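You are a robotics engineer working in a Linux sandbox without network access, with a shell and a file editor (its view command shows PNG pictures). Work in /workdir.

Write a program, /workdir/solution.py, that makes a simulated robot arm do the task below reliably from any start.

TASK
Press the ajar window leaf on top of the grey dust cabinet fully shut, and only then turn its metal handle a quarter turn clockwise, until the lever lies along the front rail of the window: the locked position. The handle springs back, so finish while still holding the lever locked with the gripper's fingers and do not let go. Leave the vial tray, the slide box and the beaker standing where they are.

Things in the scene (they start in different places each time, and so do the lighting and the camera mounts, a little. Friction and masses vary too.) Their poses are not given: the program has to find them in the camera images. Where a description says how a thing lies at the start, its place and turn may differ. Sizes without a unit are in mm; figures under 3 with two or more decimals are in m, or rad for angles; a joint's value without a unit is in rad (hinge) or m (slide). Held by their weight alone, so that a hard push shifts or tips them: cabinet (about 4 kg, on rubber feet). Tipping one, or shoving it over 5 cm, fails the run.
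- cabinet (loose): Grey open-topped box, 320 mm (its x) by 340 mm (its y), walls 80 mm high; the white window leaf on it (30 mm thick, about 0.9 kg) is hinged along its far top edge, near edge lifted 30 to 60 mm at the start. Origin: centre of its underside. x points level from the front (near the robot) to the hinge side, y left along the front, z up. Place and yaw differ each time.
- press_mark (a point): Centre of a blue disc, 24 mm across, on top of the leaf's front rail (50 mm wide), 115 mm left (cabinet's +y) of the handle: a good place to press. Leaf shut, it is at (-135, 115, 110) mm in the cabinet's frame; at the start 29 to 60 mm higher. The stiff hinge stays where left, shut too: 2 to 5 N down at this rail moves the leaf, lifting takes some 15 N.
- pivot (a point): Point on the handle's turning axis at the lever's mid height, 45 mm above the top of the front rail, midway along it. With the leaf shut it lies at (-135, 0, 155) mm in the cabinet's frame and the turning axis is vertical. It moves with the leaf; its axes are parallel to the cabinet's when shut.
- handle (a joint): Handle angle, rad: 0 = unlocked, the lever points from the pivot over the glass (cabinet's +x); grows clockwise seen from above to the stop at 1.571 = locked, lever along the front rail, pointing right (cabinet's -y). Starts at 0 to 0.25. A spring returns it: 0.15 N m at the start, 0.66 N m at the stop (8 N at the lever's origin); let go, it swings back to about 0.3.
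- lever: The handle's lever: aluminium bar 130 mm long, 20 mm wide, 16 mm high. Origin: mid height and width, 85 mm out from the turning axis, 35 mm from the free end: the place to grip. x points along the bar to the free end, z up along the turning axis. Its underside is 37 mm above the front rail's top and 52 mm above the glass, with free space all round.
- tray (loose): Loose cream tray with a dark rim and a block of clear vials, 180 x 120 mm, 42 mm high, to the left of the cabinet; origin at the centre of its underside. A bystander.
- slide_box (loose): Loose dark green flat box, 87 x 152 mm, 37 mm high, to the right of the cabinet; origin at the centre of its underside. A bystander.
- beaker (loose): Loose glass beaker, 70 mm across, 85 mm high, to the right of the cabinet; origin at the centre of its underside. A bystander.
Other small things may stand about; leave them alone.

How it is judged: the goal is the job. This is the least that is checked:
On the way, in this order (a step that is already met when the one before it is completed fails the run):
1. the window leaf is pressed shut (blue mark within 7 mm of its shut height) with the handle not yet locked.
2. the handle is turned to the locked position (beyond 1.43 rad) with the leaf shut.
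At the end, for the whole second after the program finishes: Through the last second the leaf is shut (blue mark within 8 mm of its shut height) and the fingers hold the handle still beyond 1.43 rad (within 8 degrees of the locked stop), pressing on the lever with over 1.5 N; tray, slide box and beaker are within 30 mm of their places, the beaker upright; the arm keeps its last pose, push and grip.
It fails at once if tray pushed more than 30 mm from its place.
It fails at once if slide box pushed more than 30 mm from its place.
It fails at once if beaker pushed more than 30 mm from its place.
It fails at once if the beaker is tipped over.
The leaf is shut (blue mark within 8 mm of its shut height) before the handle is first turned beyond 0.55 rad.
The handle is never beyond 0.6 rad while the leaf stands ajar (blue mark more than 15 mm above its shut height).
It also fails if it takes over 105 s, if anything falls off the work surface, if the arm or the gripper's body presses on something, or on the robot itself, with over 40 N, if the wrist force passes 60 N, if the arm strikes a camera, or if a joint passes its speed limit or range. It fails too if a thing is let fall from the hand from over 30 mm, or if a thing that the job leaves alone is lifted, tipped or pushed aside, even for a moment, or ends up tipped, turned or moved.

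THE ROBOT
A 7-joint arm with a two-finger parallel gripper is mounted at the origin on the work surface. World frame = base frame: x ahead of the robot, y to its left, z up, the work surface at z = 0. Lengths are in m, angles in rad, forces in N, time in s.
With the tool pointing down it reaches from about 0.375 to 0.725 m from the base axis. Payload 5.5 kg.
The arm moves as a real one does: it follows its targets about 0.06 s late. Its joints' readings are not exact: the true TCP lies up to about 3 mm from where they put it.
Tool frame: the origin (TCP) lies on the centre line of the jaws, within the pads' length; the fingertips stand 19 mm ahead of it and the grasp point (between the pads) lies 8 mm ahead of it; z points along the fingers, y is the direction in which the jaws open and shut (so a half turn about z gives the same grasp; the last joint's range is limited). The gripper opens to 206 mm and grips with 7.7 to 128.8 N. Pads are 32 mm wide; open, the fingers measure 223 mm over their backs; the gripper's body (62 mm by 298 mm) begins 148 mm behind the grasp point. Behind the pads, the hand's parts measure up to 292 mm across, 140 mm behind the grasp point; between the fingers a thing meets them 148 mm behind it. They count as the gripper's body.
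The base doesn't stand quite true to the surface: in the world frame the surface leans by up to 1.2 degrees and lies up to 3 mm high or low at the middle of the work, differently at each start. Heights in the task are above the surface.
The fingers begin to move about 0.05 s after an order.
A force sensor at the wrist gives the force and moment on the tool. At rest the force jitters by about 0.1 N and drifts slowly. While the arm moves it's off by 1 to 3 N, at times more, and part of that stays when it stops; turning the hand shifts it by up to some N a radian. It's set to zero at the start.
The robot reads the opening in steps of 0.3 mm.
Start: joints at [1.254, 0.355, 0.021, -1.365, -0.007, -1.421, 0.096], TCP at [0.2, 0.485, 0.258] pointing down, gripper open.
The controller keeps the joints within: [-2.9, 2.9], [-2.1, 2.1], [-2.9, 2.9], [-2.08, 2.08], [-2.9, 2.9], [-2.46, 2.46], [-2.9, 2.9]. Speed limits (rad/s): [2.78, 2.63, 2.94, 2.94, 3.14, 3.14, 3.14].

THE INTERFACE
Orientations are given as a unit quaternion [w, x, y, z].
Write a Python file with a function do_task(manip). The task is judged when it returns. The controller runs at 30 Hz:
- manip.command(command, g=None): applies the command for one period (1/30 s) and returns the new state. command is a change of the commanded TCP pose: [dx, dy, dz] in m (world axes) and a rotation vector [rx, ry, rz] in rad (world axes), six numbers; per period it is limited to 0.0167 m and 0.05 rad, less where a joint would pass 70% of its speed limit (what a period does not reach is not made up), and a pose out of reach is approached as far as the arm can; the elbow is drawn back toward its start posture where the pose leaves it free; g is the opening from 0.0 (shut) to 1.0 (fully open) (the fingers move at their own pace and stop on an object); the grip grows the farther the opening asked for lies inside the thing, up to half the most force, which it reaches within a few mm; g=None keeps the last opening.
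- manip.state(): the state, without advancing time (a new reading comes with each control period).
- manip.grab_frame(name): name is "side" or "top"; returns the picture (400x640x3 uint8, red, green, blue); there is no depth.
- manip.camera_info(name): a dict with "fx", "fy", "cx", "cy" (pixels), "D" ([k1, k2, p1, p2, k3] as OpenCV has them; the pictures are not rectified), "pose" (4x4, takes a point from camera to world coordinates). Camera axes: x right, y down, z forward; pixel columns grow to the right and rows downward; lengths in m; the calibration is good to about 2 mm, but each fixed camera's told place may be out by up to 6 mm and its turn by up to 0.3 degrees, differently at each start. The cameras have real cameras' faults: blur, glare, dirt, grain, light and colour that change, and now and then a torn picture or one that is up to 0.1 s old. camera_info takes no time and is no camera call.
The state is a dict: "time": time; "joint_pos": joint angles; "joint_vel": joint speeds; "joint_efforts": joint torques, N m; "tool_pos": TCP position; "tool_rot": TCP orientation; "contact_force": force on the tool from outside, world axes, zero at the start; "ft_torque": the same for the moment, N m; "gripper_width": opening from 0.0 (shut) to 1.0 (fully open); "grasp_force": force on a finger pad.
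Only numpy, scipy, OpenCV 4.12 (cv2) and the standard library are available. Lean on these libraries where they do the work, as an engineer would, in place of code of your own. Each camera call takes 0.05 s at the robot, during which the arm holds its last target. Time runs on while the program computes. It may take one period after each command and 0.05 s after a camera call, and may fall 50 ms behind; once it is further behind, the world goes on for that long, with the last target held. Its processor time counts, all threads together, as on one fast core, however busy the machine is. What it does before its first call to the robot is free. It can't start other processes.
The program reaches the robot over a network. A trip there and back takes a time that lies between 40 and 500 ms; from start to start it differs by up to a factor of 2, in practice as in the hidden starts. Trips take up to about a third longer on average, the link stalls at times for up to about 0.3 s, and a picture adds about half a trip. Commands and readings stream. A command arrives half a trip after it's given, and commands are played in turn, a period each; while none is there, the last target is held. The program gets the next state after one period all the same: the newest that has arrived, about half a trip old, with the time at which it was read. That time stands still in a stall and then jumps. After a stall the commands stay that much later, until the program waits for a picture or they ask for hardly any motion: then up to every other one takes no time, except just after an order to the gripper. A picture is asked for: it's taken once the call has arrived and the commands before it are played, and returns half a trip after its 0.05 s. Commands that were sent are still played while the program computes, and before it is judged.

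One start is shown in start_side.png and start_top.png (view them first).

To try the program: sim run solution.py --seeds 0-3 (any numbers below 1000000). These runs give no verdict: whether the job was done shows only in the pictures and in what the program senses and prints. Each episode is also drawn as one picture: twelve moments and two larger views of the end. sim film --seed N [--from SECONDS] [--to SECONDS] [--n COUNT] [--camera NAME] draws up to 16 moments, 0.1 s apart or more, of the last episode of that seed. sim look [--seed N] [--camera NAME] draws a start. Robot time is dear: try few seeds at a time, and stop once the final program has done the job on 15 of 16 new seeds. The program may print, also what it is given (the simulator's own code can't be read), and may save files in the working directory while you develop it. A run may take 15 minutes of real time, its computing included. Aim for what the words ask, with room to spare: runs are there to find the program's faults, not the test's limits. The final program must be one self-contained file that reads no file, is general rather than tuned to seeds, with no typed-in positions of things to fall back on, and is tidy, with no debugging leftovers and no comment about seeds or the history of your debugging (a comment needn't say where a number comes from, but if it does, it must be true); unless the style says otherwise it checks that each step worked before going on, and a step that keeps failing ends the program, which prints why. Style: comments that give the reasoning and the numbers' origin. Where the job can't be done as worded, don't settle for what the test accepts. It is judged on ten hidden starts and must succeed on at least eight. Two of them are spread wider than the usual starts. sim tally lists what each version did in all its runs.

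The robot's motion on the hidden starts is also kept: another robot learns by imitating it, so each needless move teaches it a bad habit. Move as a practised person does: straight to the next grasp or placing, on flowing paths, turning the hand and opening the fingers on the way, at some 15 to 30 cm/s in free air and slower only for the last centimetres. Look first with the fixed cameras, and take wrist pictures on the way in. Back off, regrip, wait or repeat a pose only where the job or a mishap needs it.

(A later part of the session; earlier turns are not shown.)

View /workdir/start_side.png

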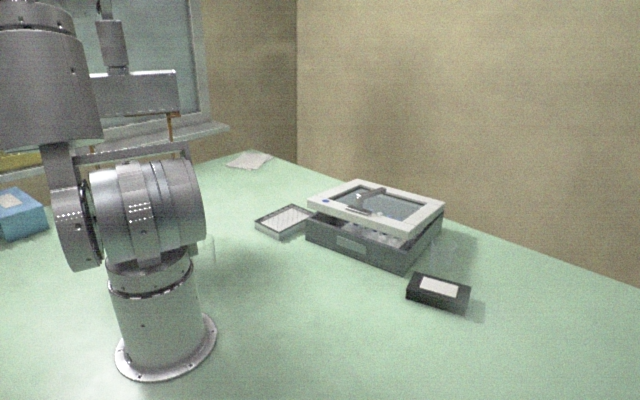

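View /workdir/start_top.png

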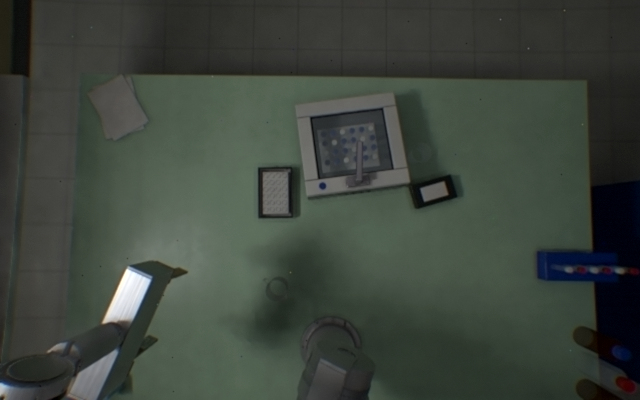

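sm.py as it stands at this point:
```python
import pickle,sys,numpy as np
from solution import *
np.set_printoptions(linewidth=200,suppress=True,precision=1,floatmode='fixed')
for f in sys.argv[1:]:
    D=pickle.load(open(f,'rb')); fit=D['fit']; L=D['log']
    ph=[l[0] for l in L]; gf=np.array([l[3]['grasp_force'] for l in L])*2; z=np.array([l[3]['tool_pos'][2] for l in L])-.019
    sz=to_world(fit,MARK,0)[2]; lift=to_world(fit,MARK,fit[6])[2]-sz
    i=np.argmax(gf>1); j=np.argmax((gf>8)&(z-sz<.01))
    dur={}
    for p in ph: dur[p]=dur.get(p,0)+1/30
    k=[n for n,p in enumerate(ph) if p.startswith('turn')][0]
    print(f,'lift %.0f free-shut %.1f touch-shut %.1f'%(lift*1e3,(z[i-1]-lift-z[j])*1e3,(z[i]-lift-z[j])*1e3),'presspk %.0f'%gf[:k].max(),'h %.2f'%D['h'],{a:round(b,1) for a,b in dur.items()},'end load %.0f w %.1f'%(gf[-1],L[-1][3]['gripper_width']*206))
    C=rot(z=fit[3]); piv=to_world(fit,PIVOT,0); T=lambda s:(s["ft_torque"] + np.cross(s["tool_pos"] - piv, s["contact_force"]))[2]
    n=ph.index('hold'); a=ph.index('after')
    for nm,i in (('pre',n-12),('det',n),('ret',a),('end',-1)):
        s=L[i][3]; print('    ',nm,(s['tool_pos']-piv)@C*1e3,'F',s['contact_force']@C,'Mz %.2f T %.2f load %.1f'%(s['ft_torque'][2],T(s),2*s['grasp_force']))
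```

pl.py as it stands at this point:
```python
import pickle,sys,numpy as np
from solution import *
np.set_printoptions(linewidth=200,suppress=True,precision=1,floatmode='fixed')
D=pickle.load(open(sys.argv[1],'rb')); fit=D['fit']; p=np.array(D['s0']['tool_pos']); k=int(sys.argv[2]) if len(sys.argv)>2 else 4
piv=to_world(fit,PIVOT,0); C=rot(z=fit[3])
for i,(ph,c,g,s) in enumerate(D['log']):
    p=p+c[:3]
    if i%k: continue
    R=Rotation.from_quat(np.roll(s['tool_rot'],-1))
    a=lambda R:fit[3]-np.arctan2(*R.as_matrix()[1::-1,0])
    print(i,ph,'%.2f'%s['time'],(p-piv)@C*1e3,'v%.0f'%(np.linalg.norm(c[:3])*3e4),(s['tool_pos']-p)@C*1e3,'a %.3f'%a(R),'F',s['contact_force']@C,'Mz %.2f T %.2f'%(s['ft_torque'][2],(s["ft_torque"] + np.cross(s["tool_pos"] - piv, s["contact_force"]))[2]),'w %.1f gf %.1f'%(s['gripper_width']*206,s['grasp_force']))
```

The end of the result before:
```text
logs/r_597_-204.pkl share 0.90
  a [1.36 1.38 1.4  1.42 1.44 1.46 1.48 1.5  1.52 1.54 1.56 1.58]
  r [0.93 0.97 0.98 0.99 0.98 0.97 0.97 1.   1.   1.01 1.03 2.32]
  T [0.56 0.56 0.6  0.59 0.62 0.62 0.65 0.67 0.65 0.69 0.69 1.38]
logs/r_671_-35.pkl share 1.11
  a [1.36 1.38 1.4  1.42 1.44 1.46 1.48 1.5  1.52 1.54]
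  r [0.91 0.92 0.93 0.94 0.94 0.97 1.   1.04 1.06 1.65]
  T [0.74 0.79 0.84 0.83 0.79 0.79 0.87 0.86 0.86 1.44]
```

```bash
cd /workdir; cat solution.py; awk 'length>120' solution.py
```

```text
"""Press the dust cabinet's window shut, then turn its handle to the locked stop and hold it there.

One picture from each fixed camera places the cabinet to a few millimetres. That is too coarse for the two
hard stops (the shut leaf, the locked handle), so the last millimetres to each are found by touch.
"""
from collections import deque

import cv2
import numpy as np
from scipy.interpolate import BPoly
from scipy.ndimage import map_coordinates
from scipy.optimize import approx_fprime
from scipy.signal import find_peaks
from scipy.spatial.transform import Rotation

# ---- The cabinet, in its own frame with the leaf shut (from the task's description) ----
HALF_X, HALF_Y = 0.160, 0.170
WALL_Z, LEAF_Z = 0.080, 0.110
HINGE = np.array([HALF_X, 0.0, WALL_Z])
MARK = np.array([-0.135, 0.115, LEAF_Z])
PIVOT = np.array([-0.135, 0.0, 0.155])
GRIP_RADIUS, LEVER_END = 0.085, 0.120
LEVER_WIDTH, LEVER_HEIGHT = 0.020, 0.016
LOCKED = 1.571
PANE_X = 0.110  # half the window's opening: the front rail is 50 mm wide
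PANE_Y = 0.125  # measured in the pictures

# ---- The robot (from the task's description) ----
PERIOD = 1 / 30
FULL_OPENING = 0.206
TIP_AHEAD, GRASP_AHEAD = 0.019, 0.008  # of the TCP
UP = np.array([0.0, 0.0, 1.0])


class Failure(Exception):
    """A step did not work; the text says why."""


def rot(x=0.0, y=0.0, z=0.0):
    """Rotation matrix of a rotation vector."""
    return cv2.Rodrigues(np.array([x, y, z], float))[0]


# =============================== Seeing ===============================
# The fit has 19 unknowns: the cabinet's x, y, z and yaw, the surface's lean (2), the leaf's
# angle, and the error of each camera's told place (3) and turn (3). SPREAD is how far each is
# expected to stray: about half the limit that the task states, and wide where it states none.
YAW, AJAR = 3, 6
CAMERA_ERROR = {"top": slice(7, 13), "side": slice(13, 19)}
SPREAD = np.array([1, 1, 0.003, 1, 0.01, 0.01, 0.1] + 2 * (3 * [0.003] + 3 * [0.0025]))


def to_world(fit, points, ajar):
    """Cabinet points in the world, after swinging them about the hinge by `ajar` (one angle or one each)."""
    x, y, z = np.moveaxis(points - HINGE, -1, 0)
    c, s = np.cos(ajar), np.sin(ajar)
    swung = np.stack(np.broadcast_arrays(c * x + s * z, y, c * z - s * x), -1) + HINGE
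    return swung @ (rot(fit[4], fit[5]) @ rot(z=fit[YAW])).T + fit[:3]


def lever_point(angle, out, left=0.0, up=0.0):
    """A point of the lever, in the cabinet's frame, with the handle turned clockwise by `angle`."""
    return PIVOT + rot(z=-angle) @ [out, left, up]


class View:
    """One picture and the model of the camera that took it."""

    def __init__(self, name, picture, info):
        self.name = name
        self.matrix = np.array([[info["fx"], 0, info["cx"]], [0, info["fy"], info["cy"]], [0, 0, 1.0]])
        self.distortion = np.asarray(info["D"], float)
        self.pose = np.asarray(info["pose"], float)
        # The blur evens out grain; the offset keeps colour ratios finite in black areas.
        self.image = cv2.GaussianBlur(picture.astype(np.float32), (0, 0), 0.7) + 12.0

    def project(self, fit, points):
        """Pixels of world points, allowing for the camera's fitted error."""
        error = fit[CAMERA_ERROR[self.name]]
        local = (points.reshape(-1, 3) - self.pose[:3, 3] - error[:3]) @ (rot(*error[3:]) @ self.pose[:3, :3])
        pixels = cv2.projectPoints(local, np.zeros(3), np.zeros(3), self.matrix, self.distortion)[0]
        return pixels.reshape(points.shape[:-1] + (2,))

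    def sample(self, pixels):
        """Colours at an array of pixels."""
        grid = pixels.reshape(len(pixels), -1, 2).astype(np.float32)
        colours = cv2.remap(self.image, grid, None, cv2.INTER_LINEAR, borderMode=cv2.BORDER_REPLICATE)
        return colours.reshape(pixels.shape[:-1] + (3,))

    def contrast(self, ends, reach, sign=0):
        """Edge strength beside each image segment, averaged along it, out to `reach` pixels either way.

        Returns the segments' normals, the offsets along them and the strengths. The strength is a share
        of the local brightness, so it does not depend on the light. Where `sign` is not 0, only an edge
        that gets brighter (+1) or darker (-1) along the normal counts.
        """
        run = ends[:, 1] - ends[:, 0]
        normals = np.stack([-run[:, 1], run[:, 0]], 1) / np.linalg.norm(run, axis=1)[:, None]
        offsets = np.arange(-reach - 0.5, reach + 0.51, 0.25)
        along = np.linspace(ends[:, 0], ends[:, 1], 12, axis=1)
        colours = self.sample(along[:, :, None] + normals[:, None, None] * offsets[:, None]).mean(1)
        step = (colours[:, 4:] - colours[:, :-4]) / colours.mean(1, keepdims=True)
        allowed = step.sum(2) * np.reshape(sign, (-1, 1)) >= 0
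        return normals, offsets[2:-2], np.linalg.norm(step, axis=2) * allowed


def blue_spots(colours, size):
    """0..1: how much bluer than its surroundings a spot of about `size` pixels' radius is."""
    logs = np.log(colours)
    blue = logs[..., 2] - logs[..., :2].mean(-1)
    return np.clip((cv2.GaussianBlur(blue, (0, 0), size / 2) - cv2.GaussianBlur(blue, (0, 0), 2 * size)) / 0.2, 0, 1)


def outline(camera):
    """The cabinet's edges that a camera sees well, cut into pieces of about 5 cm.

    Returns the pieces' ends, whether each swings with the leaf, and its sign for View.contrast:
    the white leaf is brighter than its black seal and than the gap below it, the grey box darker than
    the table. Against the table the leaf may be brighter or darker.
    """
    def corners(x, y, z):
        return np.array([[x, y, z], [-x, y, z], [-x, -y, z], [x, -y, z]])

    back_left, front_left, front_right, back_right = range(4)
    # Rounded edges and blur move what is seen a little off the nominal box. The small offsets were fitted to
    # sample pictures; without them the cabinet seems about 3 mm too far from the side camera.
    top = corners(HALF_X - 0.0003, HALF_Y - 0.0007, LEAF_Z - 0.002)
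    under = corners(HALF_X - 0.0007, HALF_Y - 0.0007, WALL_Z)
    foot = corners(HALF_X - 0.0012, HALF_Y - 0.0007, -0.002)
    pane = corners(PANE_X + 0.0003, PANE_Y + 0.0004, LEAF_Z - 0.002)
    edges = [(top[back_right], top[back_left], 1, 0), (top[back_left], top[front_left], 1, 0)]
    if camera == "top":
        edges += [(top[front_right], top[back_right], 1, 0)]
        edges += [(pane[i - 1], pane[i], 1, 1) for i in range(4)]
    else:
        edges += [(pane[back_right], pane[back_left], 1, 1), (pane[back_left], pane[front_left], 1, 1)]
        for a, b in ((front_left, front_right), (front_right, back_right)):
            edges += [(under[a], under[b], 1, -1), (foot[a], foot[b], 0, 1)]
        for a in (front_left, back_right):
            edges += [(top[a], under[a], 1, 0), (under[a], foot[a], 0, 0)]
    ends, kinds = [], []
    for a, b, *kind in edges:
        length = np.linalg.norm(b - a)
        margin = 0.008 * (b - a) / length  # corners are blurred
        cuts = np.linspace(a + margin, b - margin, max(1, round(length / 0.05)) + 1)
        ends += zip(cuts[:-1], cuts[1:])
        kinds += [kind] * (len(cuts) - 1)
    swings, sign = np.array(kinds).T
    return np.array(ends), swings[:, None], sign


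def search_top(view):
    """Rough place and yaw: slide the leaf's two rectangles and its mark over a map of the top picture."""
    cell, half = 0.007, 36  # a map cell; the template's half size in cells, more than the leaf's half diagonal
    fit = np.zeros(len(SPREAD))
    fit[AJAR] = 0.15  # half way between 30 and 60 mm of lift
    centre = to_world(fit, np.array([0, 0, LEAF_Z]), fit[AJAR])
    ground = np.stack(np.meshgrid(np.arange(0.15, 1.15, cell), np.arange(-0.65, 0.65, cell), centre[2]), -1)[:, :, 0]
    colours = view.sample(view.project(fit, ground))
    spots = blue_spots(colours, 0.012 / cell)
    gx, gy = (cv2.Sobel(np.log(colours), cv2.CV_32F, *order) / 8 for order in ((1, 0), (0, 1)))
    xx, xy, yy = (gx * gx).sum(2), (gx * gy).sum(2), (gy * gy).sum(2)
    best = -np.inf
    for yaw in np.arange(-0.8, 0.81, 0.05):
        c, s = np.cos(yaw), np.sin(yaw)
        cells = lambda points: np.round(np.array(points) @ [[c, s], [-s, c]] / cell).astype(np.int32)
        # Positive on edges that run across the cabinet, negative on those that run along it.
        facing = np.tanh((np.sqrt(abs(c * c * xx + 2 * c * s * xy + s * s * yy))
                          - np.sqrt(abs(s * s * xx - 2 * c * s * xy + c * c * yy))) / 0.06)
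        template = np.zeros((2 * half + 1, 2 * half + 1), np.float32)
        for x, y in ((HALF_X, HALF_Y), (-HALF_X, -HALF_Y), (PANE_X, PANE_Y), (-PANE_X, -PANE_Y)):
            cv2.polylines(template, [half + cells([[x, y], [x, -y]])], False, 1.0)
            cv2.polylines(template, [half + cells([[x, y], [-x, y]])], False, -1.0)
        score = cv2.filter2D(facing.astype(np.float32), -1, template / abs(template).sum(),
                             borderType=cv2.BORDER_CONSTANT)
        score += 0.3 * np.roll(spots, -cells(MARK[:2]), (1, 0))
        _, peak, _, (column, row) = cv2.minMaxLoc(score)
        if peak > best:
            best, fit[:2], fit[YAW] = peak, ground[row, column, :2] - centre[:2], yaw
    return fit


def search_side(view, fit):
    """The three likeliest leaf angles, each with the shift in pixels that lays the outline onto the side picture.

    There are several because the box's rim looks much like the lower edge of a leaf that is nearly shut.
    """
    ends, swings, sign = outline("side")
    shifts = np.mgrid[-9:10, -9:10].reshape(2, -1).T  # both cameras' errors together stay under 25 mm: 9 pixels
    spots = blue_spots(view.image, 3.0)
    angles = np.arange(0.0, 0.26, 0.01)  # 60 mm of lift is 0.2 rad; on a second try the leaf may be shut
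    scores = []
    for ajar in angles:
        pixels = view.project(fit, to_world(fit, ends, ajar * swings))
        normals, offsets, strength = view.contrast(pixels, 13, sign)
        index = np.round((shifts @ normals.T - offsets[0]) / 0.25).astype(int)
        mark = view.project(fit, to_world(fit, MARK, ajar)) + shifts
        scores.append(np.tanh(strength / 0.15)[np.arange(len(ends)), index].mean(1)
                      + 0.15 * map_coordinates(spots, mark.T[::-1], order=1))
    best = np.max(scores, axis=1)
    peaks = find_peaks(np.pad(best, 1), distance=3)[0] - 1
    return [(angles[i], shifts[scores[i].argmax()]) for i in sorted(peaks, key=lambda i: -best[i])[:3]]


def refine(views, rough, ajar, side_shift):
    """Fit the outline to both pictures at once. Returns the fit and, per picture, the share of edges it explains."""
    fit = rough.copy()
    fit[AJAR] = ajar
    prior, models, shifts = fit.copy(), [outline(view.name) for view in views], [0, side_shift]

    def pixels(trial):
        return [view.project(trial, to_world(trial, ends, trial[AJAR] * swings))
                for view, (ends, swings, _) in zip(views, models)]

    for reach in (3.5, 2.5, 1.5, 1.5):
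        normals, seen, weights = [], [], []
        for view, ends, shift, (_, _, sign) in zip(views, pixels(fit), shifts, models):
            normal, offsets, strength = view.contrast(ends + shift, reach, sign)
            offset = offsets[strength.argmax(1)]
            normals.append(normal)
            seen.append(((ends + shift).mean(1) * normal).sum(1) + offset)
            weights.append(np.tanh(strength.max(1) / 0.1) * (abs(offset) < reach))  # a peak at the rim is no edge
        normals, seen, weights, shifts = np.vstack(normals), np.hstack(seen), np.hstack(weights), [0, 0]

        def misses(trial):
            return (np.vstack(pixels(trial)).mean(1) * normals).sum(1) - seen

        # One linearisation per round keeps the computing time short. The reweighting (Cauchy, half a pixel)
        # takes the say from pieces that caught a shadow, a vial or the beaker instead of their edge.
        miss, slope = misses(fit), approx_fprime(fit, misses, 1e-6)
        trust = weights / 0.5
        for _ in range(8):
            change = np.linalg.lstsq(np.vstack([slope * trust[:, None], np.diag(1 / SPREAD)]),
                                     np.hstack([-miss * trust, (prior - fit) / SPREAD]), rcond=None)[0]
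            trust = weights / np.hypot(0.5, miss + slope @ change)
        fit = fit + change
    explained = (abs(misses(fit)) < 0.8) & (weights > 0.25)
    return fit, [part.mean() for part in np.split(explained, [len(models[0][0])])]


def fit_cabinet(views):
    """Of the fits that start from the likeliest guesses, the one that explains most edges."""
    top, side = views
    rough = search_top(top)
    return max((refine(views, rough, *guess) for guess in search_side(side, rough)), key=lambda found: sum(found[1]))


def fit_handle(top, fit):
    """The handle's angle: where the lever's two long edges show most contrast from above.

    This is good to about 0.1 rad. From the side the lever blends into the rails behind it. The result is
    kept a little inside the range of 0 to 0.25, so that even a wrong one is no more than 19 mm off at the grip.
    """
    angles = np.arange(0.0, 0.31, 0.01)
    cuts = np.linspace(0.04, LEVER_END - 0.005, 4)  # clear of the handle's base plate
    ends = np.array([[lever_point(angle, out, side * LEVER_WIDTH / 2, LEVER_HEIGHT / 2) for out in piece]
                     for angle in angles for side in (-1, 1) for piece in zip(cuts[:-1], cuts[1:])])
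    strength = top.contrast(top.project(fit, to_world(fit, ends, fit[AJAR])), 0.5)[2]
    return np.clip(angles[np.sqrt(strength).reshape(len(angles), -1).mean(1).argmax()], 0.03, 0.22)


def look(manip):
    """The cabinet's fit and the handle's angle. A torn or glaring picture fits badly and is taken again."""
    for _ in range(4):
        views = [View(name, manip.grab_frame(name), manip.camera_info(name)) for name in ("top", "side")]
        fit, (top_share, side_share) = fit_cabinet(views)
        # Sample pictures gave over 0.9 and 0.6; the beaker and glare always hide some edges from the side.
        # A displaced picture can fit well, but only with a larger camera error than the task allows.
        cameras_agree = max(abs(fit / SPREAD)[part].max() for part in CAMERA_ERROR.values()) < 2.5
        if top_share > 0.7 and side_share > 0.45 and cameras_agree:
            return fit, fit_handle(views[0], fit)
    raise Failure(f"the cabinet was not found (its outline fits {top_share:.0%} of the top and {side_share:.0%} of "
                  f"the side picture, and the cameras {'agree' if cameras_agree else 'disagree'})")


# =============================== Moving ===============================
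# The hand always points down, so a pose is five numbers: the TCP's x, y, z, the hand's heading (that of
# its x axis, along the pads' width) and the jaws' opening in metres.
HEADING, OPENING = 3, 4
FREE_SPEED = 0.28


class Arm:
    """Keeps the commanded pose, since commands are increments and their effect is read some 0.5 s later."""

    def __init__(self, manip):
        self.manip = manip
        self.state = manip.state()
        self.recent_loads = deque([0.0] * 3, maxlen=3)
        x_axis = Rotation.from_quat(np.roll(self.state["tool_rot"], -1)).apply([1, 0, 0])
        self.pose = np.r_[self.position, np.arctan2(x_axis[1], x_axis[0]), self.opening]

    @property
    def position(self):
        return np.asarray(self.state["tool_pos"])

    @property
    def opening(self):
        return self.state["gripper_width"] * FULL_OPENING

    @property
    def pad_load(self):
        """Force on both pads together (the reading is their mean). Unlike the wrist's, it has no offset."""
        return 2 * self.state["grasp_force"]

    @property
    def steady_load(self):
        """The pad load without the one-reading spikes of a tap."""
        return np.median(self.recent_loads)

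    def step(self, pose):
        """Command one period. The gripper is ordered only on a change: orders keep the link from catching up."""
        change = pose - self.pose
        opening = np.clip(pose[OPENING] / FULL_OPENING, 0, 1) if abs(change[OPENING]) > 1e-9 else None
        last_read = self.state["time"]
        self.state = self.manip.command(np.r_[change[:3], 0, 0, change[HEADING]], opening)
        self.pose = np.array(pose)
        if self.state["time"] > last_read:  # in a stall the same reading comes again
            self.recent_loads.append(self.pad_load)

    def glide(self, path, speed, ease, until=lambda: False, halt=True):
        """Follow a dense list of poses at `speed` (one value, or one per pose). True if `until` cut it short.

        The progress is smoothed with a Hann window `ease` seconds long, because abrupt changes of speed set
        the arm swinging by about 2 mm. With halt=False the path is left at speed, for the next move to go on.
        """
        lengths = np.linalg.norm(np.diff(path[:, :3], axis=0), axis=1)
        speed = np.broadcast_to(speed, len(path))
        distances, times = np.r_[0, np.cumsum(lengths)], np.r_[0, np.cumsum(lengths / speed[1:])]
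        ticks = np.arange(3 * PERIOD - ease, times[-1] + ease + PERIOD, PERIOD)
        progress = np.interp(ticks, times, distances)
        if not halt:
            progress += np.maximum(ticks - times[-1], 0) * speed[-1]
        window = np.hanning(round(ease / PERIOD) + 2)[1:-1]
        for distance in np.convolve(progress, window / window.sum(), "valid"):
            if distance > distances[-1] + 1e-9:
                break
            self.step(np.array([np.interp(distance, distances, column) for column in path.T]))
            if until():
                return True
        return False


def bezier(*poses):
    """A dense list of poses on the Bezier curve with these control poses."""
    return BPoly(np.array(poses)[:, None], [0, 1])(np.linspace(0, 1, 200))


def raised(pose, height):
    return pose + np.r_[height * UP, 0, 0]


def round_base(start, end):
    """A control pose half way that bows the path outward: the arm cannot work within 0.375 m of its base."""
    middle = (start + end) / 2
    middle[:2] *= (np.hypot(*start[:2]) + np.hypot(*end[:2])) / 2 / np.hypot(*middle[:2])
    return middle


def way_left(path):
    """For each pose, the straight distance to the path's end."""
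    return np.linalg.norm(path[:, :3] - path[-1, :3], axis=1)


# =============================== The job ===============================
TRIES = 3  # one takes about 15 s and the way back 5 s, of the 105 s allowed
PRESS_SPEED = 0.06
# Against the shut leaf the arm is a spring of about 20 N/mm (measured), stretched by all that was commanded
# before the reading came back. At this speed and 0.5 s of delay that adds 1.2 mm, or 24 N.
SEAT_SPEED = 0.0024
SEAT_LEAD = 0.0019  # for slower links and stalls: the most the target may run ahead of the last reading
SHUT_FORCE = 8.0  # the moving leaf takes 2 to 5 N
TURN_SPEED = 0.08
STOP_WINDOW = 0.15  # rad to either side of the expected stop; 13 mm at the grip, more than the cameras can be out
LOCK_SPEED = 0.006  # the cabinet was seen to slide from about 12 N on, and the lever's spring takes 8 N of that
WIDE = 0.080  # while lowering the jaws round the lever: 30 mm to spare on each side
# While turning, the jaws are 5 mm wider than the lever. Clamped, it would pass the arm's tracking error of
# 2 to 3 mm on to the cabinet, which was measured at up to 20 N: enough to lift the leaf or drag the box.
LOOSE = 0.025
PLAY = (LOOSE - LEVER_WIDTH) / 2
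FIRM = 0.0193  # for the final hold: 0.7 mm inside the lever, which gives some 30 to 40 N of grip


def press_shut(arm, fit):
    """Push the blue mark down with the closed fingertips until the leaf meets the cabinet.

    Heights here count from the shut mark as the cameras place it. Returns the height at which it was felt.
    """
    def on_mark(height):
        """Fingertips on the arc that the mark takes about the hinge, so that they do not scrub over it."""
        point = to_world(fit, MARK, height / (HINGE[0] - MARK[0]))
        return np.r_[point[:2], shut_z + height + TIP_AHEAD, fit[YAW], 0.0]

    shut_z = to_world(fit, MARK, 0.0)[2]
    lift = max(0.0, to_world(fit, MARK, fit[AJAR])[2] - shut_z)
    above = on_mark(lift + 0.012)
    path = bezier(arm.pose, round_base(arm.pose, raised(above, 0.06)), raised(above, 0.06), above)
    path[:, OPENING] = np.interp(np.linspace(0, 1, len(path)), [0, 0.5], [arm.pose[OPENING], 0.0])
    arm.glide(path, np.interp(way_left(path), [0.02, 0.06], [PRESS_SPEED, FREE_SPEED]), 0.7, halt=False)

    # The cameras give the leaf's height to a few mm, but its lift above the box to about 1 mm. So the first
    # touch tells where it will seat: the last free reading less the lift was measured to lie 1 to 5 mm above
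    # the seat, and that is where the slow stretch starts.
    height = arm.pose[2] - TIP_AHEAD - shut_z
    slow_below, last_free, touched = 0.008, np.inf, False
    while height > -0.014:
        tips = arm.position[2] - TIP_AHEAD - shut_z
        if arm.steady_load > SHUT_FORCE and tips < 0.010:
            return tips
        if arm.steady_load > 2 * SHUT_FORCE:
            raise Failure(f"the leaf is blocked {1000 * tips:.0f} mm above its shut height")
        if not touched and arm.pad_load > 1.0:
            touched = True
            slow_below = np.clip(last_free - lift, -0.001, slow_below)
        last_free = tips
        # The floor keeps a steady tracking error from halting the search.
        seating = np.clip((SEAT_LEAD - (tips - height)) / PERIOD, 0.0005, SEAT_SPEED)
        height -= np.clip(3.5 * (height - slow_below), seating, PRESS_SPEED) * PERIOD
        arm.step(on_mark(height))
    raise Failure("the leaf did not seat" if touched else "the fingers did not meet the leaf")


def on_lever(fit, angle):
    """The pose whose trailing pad lies on the lever at this handle angle.

    The hand sinks a few mm over the turn, most near the stop, so that the pad's friction presses the leaf
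    and the cabinet down rather than up.
    """
    sunk = np.interp(angle, [0, LOCKED - 0.12, LOCKED + STOP_WINDOW], [0.0, 0.003, 0.007])
    point = lever_point(angle, GRIP_RADIUS, -PLAY, GRASP_AHEAD - sunk)
    return np.r_[to_world(fit, point, 0.0), fit[YAW] - min(angle, LOCKED), LOOSE]


def take_lever(arm, fit, angle):
    """One arch from the mark down onto the lever; the jaws open on the way up and close in the last 8 mm."""
    goal = on_lever(fit, angle)
    # The arch carries the leading fingertip some 25 mm above the lever.
    path = bezier(arm.pose, raised(arm.pose, 0.095), raised(goal, 0.07), goal)
    path[:, OPENING] = np.minimum(np.interp(np.linspace(0, 1, len(path)), [0.05, 0.35], [0.0, WIDE]),
                                  np.interp(way_left(path), [0.0, 0.008], [LOOSE, WIDE]))
    arm.glide(path, np.interp(way_left(path), [0.015, 0.05], [0.07, 0.22]), 0.5)


def spring_force(angle):
    """At the grip: the spring gives 0.15 N m at 0 and 0.66 N m at the stop."""
    return np.interp(angle, [0, LOCKED], [0.15, 0.66]) / GRIP_RADIUS


def turn_to_stop(arm, fit, start):
    """Turn the handle until its stop is felt. Returns whether it was, and the hand's angle about the pivot."""
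    pivot = to_world(fit, PIVOT, 0.0)
    shares = []  # the pad's load as a share of the spring's, from the middle of the turn

    def angle_read():
        x, y, _ = arm.position - pivot
        return fit[YAW] - np.arctan2(y, x) - PLAY / GRIP_RADIUS

    def stop_felt():
        angle = angle_read()
        if angle > LOCKED - STOP_WINDOW:
            # Scaling by the load so far cancels the error in the grip's radius. The spring alone was measured
            # to stay within about a tenth of its line, so a quarter more is the stop.
            return arm.steady_load > 1.25 * np.median(shares or [1.0]) * spring_force(LOCKED)
        if angle > 0.8:
            shares.append(arm.steady_load / spring_force(angle))
        if len(shares) > 5 and np.median(shares) < 0.4:
            raise Failure("the lever is not between the fingers")
        if angle > start + 0.1 and arm.steady_load > spring_force(angle) + 8.0:
            raise Failure(f"the handle is blocked at {angle:.2f} rad")
        return False

    # Under the spring's load the arm trails its target by some 2.5 mm (0.03 rad), which adds to the slow stretch.
    angles = np.linspace(start, LOCKED + STOP_WINDOW, 300)
    speed = np.interp(angles, [LOCKED - 0.25, LOCKED - 0.03], [TURN_SPEED, LOCK_SPEED])
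    felt = arm.glide(np.array([on_lever(fit, angle) for angle in angles]), speed, 0.6, until=stop_felt)
    return felt, angle_read()


def hold(arm, fit, angle):
    """Clamp the lever at this angle, with the pads square to the rail, and check the grip."""
    # The hand gives back the play as the jaws take it up, so the pushing pad stays where it is. The 0.03 rad
    # are the arm's stretch under the spring's load; whatever was commanded beyond that is taken back.
    goal = on_lever(fit, angle + 0.03 - PLAY / GRIP_RADIUS)
    goal[2], goal[HEADING], goal[OPENING] = arm.pose[2], fit[YAW] - LOCKED, FIRM
    for pose in np.linspace(arm.pose, goal, 10)[1:]:
        arm.step(pose)
    for _ in range(60):  # 2 s: twice what the slowest link and a stall need to show the grip
        if arm.pad_load > 30.0 and abs(arm.opening - LEVER_WIDTH) < 0.003:
            return
        arm.step(goal)
    raise Failure(f"no firm hold on the lever (opening {1000 * arm.opening:.1f} mm, {arm.pad_load:.0f} N on the pads)")


def withdraw(arm, home):
    """After a mishap: open, rise clear of the lever and return to where the cameras see the whole cabinet."""
    clear = np.r_[arm.pose[:2], home[2], arm.pose[HEADING], WIDE]
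    rise = bezier(arm.pose, clear)
    rise[:, OPENING] = np.interp(rise[:, 2] - arm.pose[2], [0.0, 0.01], [arm.pose[OPENING], WIDE])
    path = np.vstack([rise, bezier(clear, round_base(clear, home), home)[1:]])
    arm.glide(path, np.r_[np.full(len(rise), 0.1), np.full(len(path) - len(rise), 0.2)], 0.7)


def do_task(manip):
    arm = Arm(manip)
    home = arm.pose.copy()
    for attempt in range(1, TRIES + 1):
        try:
            if not np.allclose(arm.pose, home, atol=1e-3):
                withdraw(arm, home)
            fit, angle = look(manip)
            seat = press_shut(arm, fit)
            print(f"Leaf shut: felt {1000 * seat:+.1f} mm from where the cameras put it.")
            fit[2] += seat
            take_lever(arm, fit, angle)
            felt, angle = turn_to_stop(arm, fit, angle)
            # Without a stop the lever still pushed back all the way, so the cabinet must have slid. Another
            # try would only drag it further; clamping it square to the rail is the best there is.
            hold(arm, fit, angle)
            if felt:
                print(f"Handle locked and held: its stop was felt at {angle:.3f} rad by the cameras' estimate.")
            else:
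                print(f"Handle held at {angle:.3f} rad, but NOT confirmed locked: its stop was not felt.")
            return
        except Failure as why:
            print(f"Try {attempt} of {TRIES} failed: {why}.")
    print("Giving up.")
```

```bash
cd /workdir; python3 - <<'E'
s=open('solution.py').read()
def rep(a,b):
    global s
    assert s.count(a)==1,(s.count(a),a); s=s.replace(a,b)
rep("which gives some 30 to 40 N of grip","measured to give about 27 N of grip")
rep('''Clamped, it would pass the arm's tracking error of
# 2 to 3 mm on to the cabinet, which was measured at up to 20 N: enough to lift the leaf or drag the box.''','''A clamped lever passes the arm's tracking error of
# 2 to 3 mm on to the cabinet, with a force measured at about 20 N: enough to lift the leaf or drag the box.''')
rep('''    for _ in range(4):
        views''','''    # Sample pictures gave shares over 0.9 and 0.6; the beaker and glare always hide some edges from the side.
    # Glare that lasts is no reason to give up, so the later looks ask for less.
    for least_top, least_side in ((0.75, 0.5), (0.7, 0.45), (0.55, 0.35)):
        views''')
rep('''        # Sample pictures gave over 0.9 and 0.6; the beaker and glare always hide some edges from the side.
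        # A displaced picture can fit well, but only with a larger camera error than the task allows.
''','''        # A displaced picture can fit well too, so the fitted camera errors must be near the task's limits or less.
''')
rep("top_share > 0.7 and side_share > 0.45","top_share > least_top and side_share > least_side")
rep('''        cells = lambda points: np.round(np.array(points) @ [[c, s], [-s, c]] / cell).astype(np.int32)
''','''
        def cells(points):
            return np.round(np.array(points) @ [[c, s], [-s, c]] / cell).astype(np.int32)

''')
rep("        # Positive on edges","        # From the colour gradients: positive on edges")
rep('''    rough = search_top(top)''','''    rough = search_top(top)''')
rep("PANE_X = 0.110  # half the window's opening: the front rail is 50 mm wide\nPANE_Y = 0.125  # measured in the pictures","PANE_X = 0.110  # half the window's opening: the front rail is 50 mm wide\nPANE_Y = 0.125  # not in the description; measured in pictures")
open('solution.py','w').write(s)
E
python3 - <<'E'
from solution import *
class A:
    def glide(s,p,*a): s.p=p
for h in (0.03,.22):
  for true in (0,.25):
    a=A(); fit=np.zeros(19); a.pose=np.r_[MARK+[0,0,.019],0,0]; take_lever(a,fit,h); p=a.p; best=9
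    for q in p:
        for sgn in (-1,1):
            for t in (0,.0085):
                for w in (-.016,.016):
                    f=rot(z=true)@(q[:3]+rot(z=q[3])@[w,sgn*(q[4]/2+t),-.019]-PIVOT)
                    if f[2]>.008 and abs(f[1])<.016 and f[0]<.125: best=min(best,f[2]-.008)
    print(h,true,'least height over lever (+-6mm)',round(best*1e3,1))
E
awk 'length>120' solution.py; sim run solution.py --seeds 100-103 | grep -v drawn
```

```text
0.03 0 least height over lever (+-6mm) 23.5
0.03 0.25 least height over lever (+-6mm) 2.0
0.22 0 least height over lever (+-6mm) 21.0
0.22 0.25 least height over lever (+-6mm) 21.5
seed 100: ran (15.32 s, 0.17 s of it while the program computed)
  peaks (forces smoothed over 0.04 s; joint_speed as a share of its limit): {'wrist_N': 28.82, 'joint_speed': 0.27}
  printed:
    Leaf shut: felt -0.1 mm from where the cameras put it.
    Handle locked and held: its stop was felt at 1.552 rad by the cameras' estimate.
seed 101: ran (17.53 s, 0.17 s of it while the program computed)
  peaks (forces smoothed over 0.04 s; joint_speed as a share of its limit): {'wrist_N': 28.24, 'joint_speed': 0.25}
  printed:
    Leaf shut: felt +1.1 mm from where the cameras put it.
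    Handle locked and held: its stop was felt at 1.570 rad by the cameras' estimate.
seed 102: ran (17.93 s, 0.16 s of it while the program computed)
  peaks (forces smoothed over 0.04 s; joint_speed as a share of its limit): {'wrist_N': 39.28, 'joint_speed': 0.25}
  printed:
    Leaf shut: felt -1.2 mm from where the cameras put it.
    Handle locked and held: its stop was felt at 1.622 rad by the cameras' estimate.
seed 103: ran (16.97 s, 0.15 s of it while the program computed)
  peaks (forces smoothed over 0.04 s; joint_speed as a share of its limit): {'wrist_N': 38.54, 'joint_speed': 0.24}
  printed:
    Leaf shut: felt -3.8 mm from where the cameras put it.
    Handle locked and held: its stop was felt at 1.595 rad by the cameras' estimate.
4 run
```

```bash
cd /workdir; rm logs/r_*; cat solution.py tail.py > dev.py; sim run dev.py --seeds 102-103 | grep -v drawn; python3 sm.py logs/r_*; for f in logs/r_*; do python3 pl.py $f 4 | grep -B14 -A5 -m1 take_ | cut -c1-130; done
```

```text
seed 102: ran (18.23 s, 0.17 s of it while the program computed)
  peaks (forces smoothed over 0.04 s; joint_speed as a share of its limit): {'wrist_N': 37.68, 'joint_speed': 0.26}
  printed:
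    Leaf shut: felt -1.2 mm from where the cameras put it.
    Handle locked and held: its stop was felt at 1.622 rad by the cameras' estimate.
    /workdir/logs/r_540_-72.pkl
seed 103: ran (18.64 s, 0.16 s of it while the program computed)
  peaks (forces smoothed over 0.04 s; joint_speed as a share of its limit): {'wrist_N': 38.22, 'joint_speed': 0.24}
  printed:
    Leaf shut: felt -3.8 mm from where the cameras put it.
    Handle locked and held: its stop was felt at 1.594 rad by the cameras' estimate.
    /workdir/logs/r_564_-166.pkl
2 run
logs/r_540_-72.pkl lift 57 free-shut 2.0 touch-shut -0.2 presspk 33 h 0.10 {'press/glide': 2.5, 'press': 3.8, 'take_/glide': 1.8, 'turn_/glide': 4.5, 'hold': 1.0, 'after': 1.5} end load 61 w 20.1
     pre [ -5.0 -85.7   0.7] F [ 7.9 -4.2  5.8] Mz 0.03 T 0.73 load 7.1
     det [ -6.9 -85.5   0.4] F [ 9.7 -5.0  6.5] Mz -0.02 T 0.85 load 9.2
     ret [ -4.8 -85.2   0.3] F [ 3.7 -0.7  8.8] Mz 0.32 T 0.64 load 52.6
     end [ -3.7 -85.3  -0.1] F [-2.2  2.5 26.0] Mz 0.92 T 0.73 load 60.7
logs/r_564_-166.pkl lift 37 free-shut 2.6 touch-shut 0.6 presspk 38 h 0.03 {'press/glide': 3.0, 'press': 4.1, 'take_/glide': 1.7, 'turn_/glide': 4.2, 'hold': 1.0, 'after': 1.5} end load 51 w 19.8
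     pre [ -2.7 -85.3  -2.8] F [ 4.0 -3.2  5.8] Mz -0.00 T 0.35 load 7.8
     det [ -4.5 -85.2  -3.2] F [ 6.3 -3.3  7.3] Mz -0.14 T 0.40 load 9.7
     ret [ -1.9 -84.9  -3.9] F [ 1.2  0.1 10.2] Mz 0.02 T 0.12 load 49.9
     end [ -1.7 -85.0  -3.9] F [ 2.6  0.7 10.3] Mz 0.15 T 0.37 load 50.7
136 press 5.89 [  0.0 115.3 -24.3] v1 [0.1 0.2 1.9] a 0.000 F [-1.6  1.8  3.0] Mz -0.00 T 0.18 w 0.5 gf 1.3
140 press 5.99 [ -0.0 115.3 -24.6] v2 [0.1 0.2 1.4] a 0.000 F [-1.9  1.6  2.9] Mz -0.01 T 0.21 w 0.5 gf 1.3
144 press 6.16 [ -0.0 115.3 -24.9] v2 [0.0 0.2 0.8] a 0.000 F [-1.7  2.4  2.6] Mz 0.00 T 0.20 w 0.5 gf 1.3
148 press 6.27 [ -0.1 115.3 -25.2] v2 [-0.0  0.2  0.6] a 0.000 F [-1.3  2.7  2.4] Mz -0.01 T 0.14 w 0.5 gf 1.3
152 press 6.42 [ -0.1 115.3 -25.5] v2 [-0.0  0.1  0.3] a 0.000 F [-0.0  2.6  2.1] Mz -0.02 T -0.01 w 0.5 gf 1.2
156 press 6.52 [ -0.1 115.3 -25.8] v2 [0.1 0.0 0.6] a -0.000 F [0.5 0.7 0.1] Mz 0.01 T -0.05 w 0.5 gf 0.1
160 press 6.68 [ -0.2 115.3 -26.2] v2 [ 0.1 -0.1  1.3] a 0.000 F [0.5 0.2 0.3] Mz 0.00 T -0.06 w 0.5 gf 0.0
164 press 6.81 [ -0.2 115.3 -26.5] v2 [0.2 0.1 1.6] a 0.000 F [0.3 0.5 0.3] Mz 0.00 T -0.03 w 0.5 gf 0.0
168 press 6.96 [ -0.2 115.3 -26.8] v2 [0.3 0.3 1.7] a 0.000 F [0.4 0.3 0.1] Mz -0.01 T -0.05 w 0.5 gf 0.0
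172 press 7.07 [ -0.3 115.3 -27.1] v2 [0.3 0.3 1.8] a 0.000 F [0.0 0.6 2.1] Mz -0.01 T -0.01 w 0.5 gf 1.2
176 press 7.15 [ -0.3 115.3 -27.3] v2 [0.3 0.3 1.8] a 0.000 F [-0.0  0.2  2.4] Mz 0.01 T 0.01 w 0.5 gf 1.2
180 press 7.36 [ -0.3 115.3 -27.6] v2 [0.3 0.3 1.6] a 0.000 F [0.3 0.2 2.4] Mz 0.00 T -0.03 w 0.5 gf 1.2
184 press 7.47 [ -0.3 115.3 -27.9] v2 [0.3 0.3 1.6] a 0.000 F [0.2 0.1 2.2] Mz 0.00 T -0.02 w 0.5 gf 1.2
188 press 7.62 [ -0.4 115.3 -28.2] v2 [0.3 0.3 1.7] a 0.000 F [-0.8  0.2  9.7] Mz 0.01 T 0.10 w 0.5 gf 4.7
192 take_/glide 7.74 [ -0.4 115.3 -26.7] v27 [0.3 0.3 0.2] a 0.000 F [-1.8  0.0 11.2] Mz 0.02 T 0.23 w 0.5 gf 5.5
196 take_/glide 7.88 [  0.2 114.5 -15.6] v124 [ -0.2   1.1 -11.1] a -0.000 F [-2.9  0.4 17.7] Mz 0.01 T 0.35 w 0.5 gf 8.9
200 take_/glide 8.03 [  4.3 108.3   7.2] v206 [ -4.4   7.3 -33.9] a -0.000 F [-5.0  0.8 25.4] Mz 0.02 T 0.60 w 0.5 gf 12.7
204 take_/glide 8.15 [14.5 93.1 29.6] v220 [-14.6  22.5 -56.4] a -0.000 F [-6.4  0.5 32.0] Mz 0.01 T 0.75 w 0.5 gf 15.9
208 take_/glide 8.25 [28.5 72.2 44.5] v220 [-28.6  43.5 -71.2] a 0.000 F [-7.1 -0.1 23.3] Mz 0.02 T 0.85 w 0.5 gf 11.6
212 take_/glide 8.43 [44.4 48.6 51.4] v220 [-47.1  65.6 -73.0] a 0.001 F [-0.6  1.1 -2.4] Mz 0.00 T 0.07 w 0.5 gf 0.0
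160 press 6.67 [ -0.1 115.2 -27.3] v2 [-0.4  0.4  0.4] a 0.000 F [-1.3 -1.2 -0.1] Mz -0.06 T 0.10 w 0.5 gf 0.0
164 press 6.82 [ -0.1 115.2 -27.6] v2 [-0.5  0.5  1.2] a 0.000 F [-1.4 -1.4  0.0] Mz -0.05 T 0.10 w 0.5 gf 0.0
168 press 6.96 [ -0.1 115.2 -28.0] v2 [0.3 0.3 1.8] a 0.000 F [-1.3 -1.2 -0.1] Mz -0.06 T 0.08 w 0.5 gf 0.0
172 press 7.07 [ -0.1 115.2 -28.2] v1 [0.3 0.3 1.8] a 0.000 F [-1.3 -1.2  0.1] Mz -0.04 T 0.10 w 0.5 gf 0.0
176 press 7.22 [ -0.2 115.2 -28.5] v2 [0.3 0.3 1.7] a 0.000 F [-1.3 -1.1 -0.2] Mz -0.05 T 0.10 w 0.5 gf 0.0
180 press 7.34 [ -0.2 115.2 -28.9] v2 [0.3 0.3 1.8] a 0.000 F [-1.6 -1.0  1.5] Mz -0.05 T 0.14 w 0.5 gf 0.9
184 press 7.45 [ -0.2 115.2 -29.1] v1 [0.3 0.3 1.9] a 0.000 F [-1.7 -0.7  1.7] Mz -0.05 T 0.14 w 0.5 gf 0.9
188 press 7.58 [ -0.2 115.2 -29.4] v2 [0.3 0.3 1.8] a 0.000 F [-2.1 -0.8  1.8] Mz -0.05 T 0.20 w 0.5 gf 0.9
192 press 7.73 [ -0.3 115.3 -29.7] v2 [0.3 0.3 1.8] a 0.000 F [-2.0 -0.7  2.1] Mz -0.05 T 0.18 w 0.5 gf 1.0
196 press 7.82 [ -0.3 115.3 -29.9] v2 [0.3 0.3 1.8] a 0.000 F [-2.0 -0.8  2.1] Mz -0.05 T 0.19 w 0.5 gf 1.0
200 press 7.98 [ -0.3 115.3 -30.2] v2 [0.3 0.3 1.7] a 0.000 F [-2.1 -0.7  1.8] Mz -0.05 T 0.19 w 0.5 gf 1.0
204 press 8.12 [ -0.3 115.3 -30.5] v2 [0.3 0.3 1.8] a 0.000 F [-2.2 -0.7  1.8] Mz -0.05 T 0.20 w 0.5 gf 1.0
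208 press 8.26 [ -0.4 115.3 -30.9] v2 [0.3 0.3 1.8] a 0.000 F [-2.5 -0.8  2.1] Mz -0.05 T 0.24 w 0.5 gf 1.0
212 press 8.41 [ -0.4 115.3 -31.1] v2 [0.3 0.3 1.9] a 0.000 F [-3.6  0.7  9.8] Mz -0.04 T 0.38 w 0.5 gf 4.9
216 take_/glide 8.55 [ -0.4 115.2 -28.0] v46 [ 0.3  0.4 -1.3] a -0.000 F [-4.7  1.3 15.2] Mz -0.04 T 0.51 w 0.5 gf 7.7
220 take_/glide 8.66 [  0.7 113.8 -13.5] v150 [ -0.8   1.8 -15.9] a -0.000 F [-5.8  2.1 20.9] Mz -0.03 T 0.64 w 0.5 gf 10.5
224 take_/glide 8.76 [  6.4 105.7  10.7] v215 [ -6.5   9.9 -40.1] a -0.000 F [-7.0  3.1 26.2] Mz -0.04 T 0.77 w 0.5 gf 13.2
228 take_/glide 8.90 [18.1 89.2 31.7] v220 [-18.2  26.4 -61.2] a -0.000 F [-8.3  4.5 33.8] Mz -0.03 T 0.92 w 0.5 gf 16.9
232 take_/glide 9.05 [33.2 67.9 44.7] v220 [-33.3  47.7 -74.2] a -0.000 F [-9.0  4.7 32.0] Mz -0.04 T 1.00 w 0.5 gf 16.1
236 take_/glide 9.22 [49.8 44.4 49.6] v219 [-51.1  71.0 -76.0] a 0.001 F [-0.4 -0.6 -2.7] Mz -0.06 T -0.01 w 0.5 gf 0.0
```

```bash
cd /workdir; python3 - <<'E'
s=open('solution.py').read()
def rep(a,b):
    global s
    assert s.count(a)==1,(s.count(a),a); s=s.replace(a,b)
rep("At this speed and 0.5 s of delay that adds 1.2 mm, or 24 N.\nSEAT_SPEED = 0.0024\nSEAT_LEAD = 0.0019","At this speed and 0.5 s of delay that adds 1.1 mm, or 22 N.\nSEAT_SPEED = 0.0022\nSEAT_LEAD = 0.0016")
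rep('''    for _ in range(60):  # 2 s: twice what the slowest link and a stall need to show the grip
        if arm.pad_load > 30.0 and abs(arm.opening - LEVER_WIDTH) < 0.003:
            return
        arm.step(goal)
    raise Failure(f"no firm hold on the lever (opening {1000 * arm.opening:.1f} mm, {arm.pad_load:.0f} N on the pads)")
''','''    gripped_at = deque(maxlen=12)  # the last 0.4 s of positions with a firm grip
    for _ in range(90):  # 3 s: about twice what a slow link and the arm's settling take
        arm.step(goal)
        if arm.pad_load < 30.0 or abs(arm.opening - LEVER_WIDTH) > 0.003:
            gripped_at.clear()
            continue
        gripped_at.append(arm.position)
        if len(gripped_at) == gripped_at.maxlen and np.ptp(gripped_at, axis=0).max() < 0.0003:
            break
    if not gripped_at:
        raise Failure(f"no firm hold on the lever ({arm.pad_load:.0f} N at an opening of {1000 * arm.opening:.1f} mm)")
''')
rep("with the pads square to the rail, and check the grip.","with the pads square to the rail; return once the grip is firm and still.")
rep("TRIES = 3  # one takes about 15 s","TRIES = 3  # one takes under 20 s")
rep("some 25 mm above the lever","some 20 mm above the lever")
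open('solution.py','w').write(s)
E
awk 'length>120' solution.py; sim run solution.py --seeds 200-203 | grep -v drawn
cat > ends.py <<'E'
import sys,glob,cv2,numpy as np,os
L=[]
for sd in sys.argv[1:]:
    f=max(glob.glob(f'pics/film_*_{sd}.png'),key=os.path.getmtime); im=cv2.imread(f)
    a=cv2.resize(im[810:1040,820:1140],None,fx=2,fy=2,interpolation=cv2.INTER_CUBIC); cv2.putText(a,sd,(5,25),0,.8,(0,255,255),2); L.append(a)
L+=[L[0]*0]*(-len(L)%3)
cv2.imwrite('v.png',np.vstack([np.hstack(L[i:i+3]) for i in range(0,len(L),3)]))
E
```

```text
seed 200: ran (18.02 s, 0.26 s of it while the program computed)
  peaks (forces smoothed over 0.04 s; joint_speed as a share of its limit): {'wrist_N': 39.31, 'joint_speed': 0.27}
  printed:
    Leaf shut: felt -2.1 mm from where the cameras put it.
    Handle locked and held: its stop was felt at 1.550 rad by the cameras' estimate.
seed 201: ran (18.92 s, 0.14 s of it while the program computed)
  peaks (forces smoothed over 0.04 s; joint_speed as a share of its limit): {'wrist_N': 26.16, 'joint_speed': 0.25}
  printed:
    Leaf shut: felt -1.7 mm from where the cameras put it.
    Handle locked and held: its stop was felt at 1.615 rad by the cameras' estimate.
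seed 202: ran (19.36 s, 0.18 s of it while the program computed)
  peaks (forces smoothed over 0.04 s; joint_speed as a share of its limit): {'wrist_N': 36.7, 'joint_speed': 0.25}
  printed:
    Leaf shut: felt -4.4 mm from where the cameras put it.
    Handle locked and held: its stop was felt at 1.625 rad by the cameras' estimate.
seed 203: ran (22.52 s, 0.22 s of it while the program computed)
  peaks (forces smoothed over 0.04 s; joint_speed as a share of its limit): {'wrist_N': 34.49, 'joint_speed': 0.27}
  printed:
    Leaf shut: felt -2.4 mm from where the cameras put it.
    Handle locked and held: its stop was felt at 1.577 rad by the cameras' estimate.
4 run
```

```bash
cd /workdir; rm logs/r_*; cat solution.py tail.py > dev.py; sim run dev.py --seeds 200,203 | grep -v drawn; python3 sm.py logs/r_*; for f in logs/r_*; do python3 pl.py $f 4 | grep -B2 -A16 -m1 hold | cut -c1-135; done
```

```text
seed 200: ran (19.22 s, 0.14 s of it while the program computed)
  peaks (forces smoothed over 0.04 s; joint_speed as a share of its limit): {'wrist_N': 39.45, 'joint_speed': 0.27}
  printed:
    Leaf shut: felt -2.1 mm from where the cameras put it.
    Handle locked and held: its stop was felt at 1.549 rad by the cameras' estimate.
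    /workdir/logs/r_552_-15.pkl
seed 203: ran (22.22 s, 0.16 s of it while the program computed)
  peaks (forces smoothed over 0.04 s; joint_speed as a share of its limit): {'wrist_N': 34.72, 'joint_speed': 0.27}
  printed:
    Leaf shut: felt -2.4 mm from where the cameras put it.
    Handle locked and held: its stop was felt at 1.576 rad by the cameras' estimate.
    /workdir/logs/r_614_83.pkl
2 run
logs/r_552_-15.pkl lift 33 free-shut 2.6 touch-shut 1.1 presspk 28 h 0.13 {'press/glide': 2.4, 'press': 4.6, 'take_/glide': 1.8, 'turn_/glide': 3.5, 'hold': 1.9, 'after': 1.5} end load 62 w 20.1
     pre [  0.5 -85.1   1.2] F [ 7.8 -1.9  6.4] Mz 0.03 T 0.70 load 7.2
     det [ -0.7 -85.0   1.0] F [10.8 -1.9  5.7] Mz 0.03 T 0.95 load 10.3
     ret [  2.3 -84.7   0.3] F [-4.7  1.7 27.8] Mz 0.99 T 0.60 load 64.5
     end [  2.0 -84.7   0.3] F [-2.4  1.2 25.2] Mz 0.85 T 0.64 load 61.7
logs/r_614_83.pkl lift 42 free-shut 5.3 touch-shut -2.0 presspk 23 h 0.03 {'press/glide': 2.2, 'press': 7.1, 'take_/glide': 1.7, 'turn_/glide': 3.9, 'hold': 2.1, 'after': 1.5} end load 53 w 19.8
     pre [ -1.7 -85.6  -0.2] F [10.5 -2.5  5.9] Mz 0.09 T 0.99 load 7.6
     det [ -3.0 -85.3  -0.4] F [12.9 -2.1  4.6] Mz 0.07 T 1.17 load 10.5
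     ret [ -0.8 -84.5  -1.0] F [ 1.0  0.2 19.2] Mz 0.84 T 0.92 load 55.5
     end [ -1.1 -84.5  -1.0] F [ 3.7  0.5 16.4] Mz 0.61 T 0.93 load 52.8
360 turn_/glide 13.57 [ -6.4 -84.8   0.6] v6 [ 6.7 -0.3  0.6] a 1.563 F [ 7.7 -1.6  6.3] Mz 0.03 T 0.68 w 25.1 gf 3.6
364 turn_/glide 13.81 [ -7.2 -84.7   0.4] v6 [ 6.5 -0.3  0.6] a 1.572 F [ 9.8 -1.5  6.3] Mz 0.03 T 0.87 w 25.1 gf 4.8
368 hold 13.86 [ -6.1 -84.8   0.4] v23 [ 5.4 -0.3  0.6] a 1.572 F [11.0 -1.8  5.5] Mz 0.02 T 0.95 w 25.1 gf 5.3
372 hold 13.99 [ -3.0 -84.9   0.4] v23 [ 2.3 -0.1  0.6] a 1.572 F [13.6 -2.4  4.9] Mz 0.03 T 1.19 w 25.1 gf 6.6
376 hold 14.22 [ -0.8 -85.0   0.4] v0 [-0.2  0.0  0.6] a 1.572 F [18.0 -3.3  2.7] Mz 0.04 T 1.57 w 25.1 gf 8.8
380 hold 14.35 [ -0.8 -85.0   0.4] v0 [-0.6  0.2  0.6] a 1.572 F [17.9 -2.6  4.1] Mz 0.02 T 1.54 w 25.1 gf 8.9
384 hold 14.47 [ -0.8 -85.0   0.4] v0 [-1.0  0.3  0.6] a 1.572 F [18.8 -2.1  4.7] Mz 0.00 T 1.60 w 25.1 gf 9.2
388 hold 14.60 [ -0.8 -85.0   0.4] v0 [-1.2  0.4  0.5] a 1.572 F [19.6 -2.0  8.2] Mz -0.04 T 1.62 w 24.9 gf 9.6
392 hold 14.76 [ -0.8 -85.0   0.4] v0 [0.5 0.4 0.5] a 1.573 F [ 5.2 -1.2  5.8] Mz 0.01 T 0.44 w 21.9 gf 2.5
396 hold 14.89 [ -0.8 -85.0   0.4] v0 [1.8 0.4 0.3] a 1.573 F [ 1.8  1.8 10.5] Mz 0.46 T 0.61 w 20.1 gf 26.0
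400 hold 15.03 [ -0.8 -85.0   0.4] v0 [2.0 0.4 0.1] a 1.571 F [-0.9  1.7 20.0] Mz 0.50 T 0.43 w 20.1 gf 27.9
404 hold 15.07 [ -0.8 -85.0   0.4] v0 [2.1 0.4 0.0] a 1.571 F [-1.3  1.9 23.1] Mz 0.56 T 0.45 w 20.1 gf 28.2
408 hold 15.28 [ -0.8 -85.0   0.4] v0 [ 2.4  0.3 -0.2] a 1.570 F [-4.2  2.7 35.9] Mz 0.77 T 0.42 w 20.1 gf 29.7
412 hold 15.42 [ -0.8 -85.0   0.4] v0 [ 2.8  0.3 -0.3] a 1.569 F [-6.0  2.7 38.0] Mz 0.91 T 0.40 w 20.1 gf 31.8
416 hold 15.55 [ -0.8 -85.0   0.4] v0 [ 3.0  0.3 -0.1] a 1.569 F [-6.6  1.7 27.5] Mz 1.00 T 0.45 w 20.1 gf 32.5
420 hold 15.70 [ -0.8 -85.0   0.4] v0 [ 3.0  0.3 -0.1] a 1.569 F [-5.4  1.8 28.7] Mz 1.00 T 0.55 w 20.1 gf 32.3
424 after 15.82 [ -0.8 -85.0   0.4] v0 [ 3.0  0.3 -0.1] a 1.569 F [-4.7  1.7 27.8] Mz 0.99 T 0.60 w 20.1 gf 32.3
428 after 15.94 [ -0.8 -85.0   0.4] v0 [ 3.0  0.3 -0.1] a 1.569 F [-4.0  1.6 27.4] Mz 0.99 T 0.65 w 20.1 gf 32.2
432 after 16.10 [ -0.8 -85.0   0.4] v0 [ 3.0  0.3 -0.1] a 1.569 F [-3.8  1.3 26.9] Mz 0.98 T 0.66 w 20.1 gf 32.0
444 turn_/glide 16.38 [ -8.3 -84.6   0.2] v6 [ 5.6 -0.7 -0.6] a 1.574 F [10.2 -1.6  5.1] Mz 0.09 T 0.96 w 25.1 gf 3.9
448 turn_/glide 16.46 [ -9.1 -84.5   0.0] v6 [ 6.1 -0.8 -0.5] a 1.574 F [12.3 -1.9  5.8] Mz 0.06 T 1.11 w 25.1 gf 4.8
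452 hold 16.63 [ -7.2 -84.7  -0.0] v21 [ 4.1 -0.6 -0.4] a 1.574 F [15.6 -2.5  3.4] Mz 0.07 T 1.40 w 25.1 gf 6.4
456 hold 16.68 [ -4.4 -84.9  -0.0] v21 [ 1.3 -0.4 -0.4] a 1.574 F [16.2 -2.6  3.0] Mz 0.05 T 1.44 w 25.1 gf 6.9
460 hold 16.96 [ -3.0 -85.0  -0.0] v0 [-0.8  0.0 -0.5] a 1.574 F [19.2 -2.0  3.5] Mz 0.01 T 1.65 w 25.1 gf 8.2
464 hold 17.08 [ -3.0 -85.0  -0.0] v0 [-1.2  0.2 -0.5] a 1.574 F [19.7 -1.6  4.3] Mz -0.02 T 1.66 w 25.1 gf 8.6
468 hold 17.20 [ -3.0 -85.0  -0.0] v0 [-1.7  0.5 -0.5] a 1.574 F [19.6 -0.8  4.1] Mz -0.04 T 1.63 w 25.1 gf 8.5
472 hold 17.27 [ -3.0 -85.0  -0.0] v0 [-1.7  0.4 -0.5] a 1.574 F [20.2 -0.6  4.0] Mz -0.02 T 1.69 w 25.1 gf 8.7
476 hold 17.48 [ -3.0 -85.0  -0.0] v0 [-0.7  0.4 -0.8] a 1.574 F [18.1  1.7 14.3] Mz -0.02 T 1.50 w 23.0 gf 7.8
480 hold 17.58 [ -3.0 -85.0  -0.0] v0 [ 0.8  0.5 -0.7] a 1.574 F [7.5 0.8 2.8] Mz 0.07 T 0.71 w 20.9 gf 2.6
484 hold 17.75 [ -3.0 -85.0  -0.0] v0 [ 1.3  0.5 -0.7] a 1.574 F [8.3 2.6 7.9] Mz 0.21 T 0.91 w 19.8 gf 25.7
488 hold 17.87 [ -3.0 -85.0  -0.0] v0 [ 1.4  0.5 -0.9] a 1.573 F [ 5.4  1.7 16.8] Mz 0.26 T 0.71 w 19.8 gf 25.8
492 hold 18.00 [ -3.0 -85.0  -0.0] v0 [ 1.6  0.4 -1.1] a 1.572 F [ 3.1  2.2 26.7] Mz 0.45 T 0.71 w 19.8 gf 25.9
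496 hold 18.13 [ -3.0 -85.0  -0.0] v0 [ 1.8  0.4 -1.2] a 1.572 F [ 1.4  2.3 35.6] Mz 0.60 T 0.71 w 19.8 gf 26.5
500 hold 18.19 [ -3.0 -85.0  -0.0] v0 [ 2.0  0.4 -1.2] a 1.571 F [ 0.2  1.9 33.7] Mz 0.66 T 0.68 w 19.8 gf 26.8
504 hold 18.43 [ -3.0 -85.0  -0.0] v0 [ 2.3  0.5 -1.0] a 1.571 F [-2.2  0.0 20.5] Mz 0.85 T 0.67 w 20.1 gf 27.9
508 hold 18.56 [ -3.0 -85.0  -0.0] v0 [ 2.3  0.5 -1.0] a 1.571 F [-0.5  0.2 20.7] Mz 0.85 T 0.81 w 20.1 gf 27.8
512 hold 18.68 [ -3.0 -85.0  -0.0] v0 [ 2.3  0.5 -1.0] a 1.571 F [ 0.9  0.5 19.3] Mz 0.85 T 0.93 w 20.1 gf 27.8
516 after 18.81 [ -3.0 -85.0  -0.0] v0 [ 2.3  0.5 -1.0] a 1.571 F [ 1.1  0.2 19.1] Mz 0.84 T 0.93 w 20.1 gf 27.6
```

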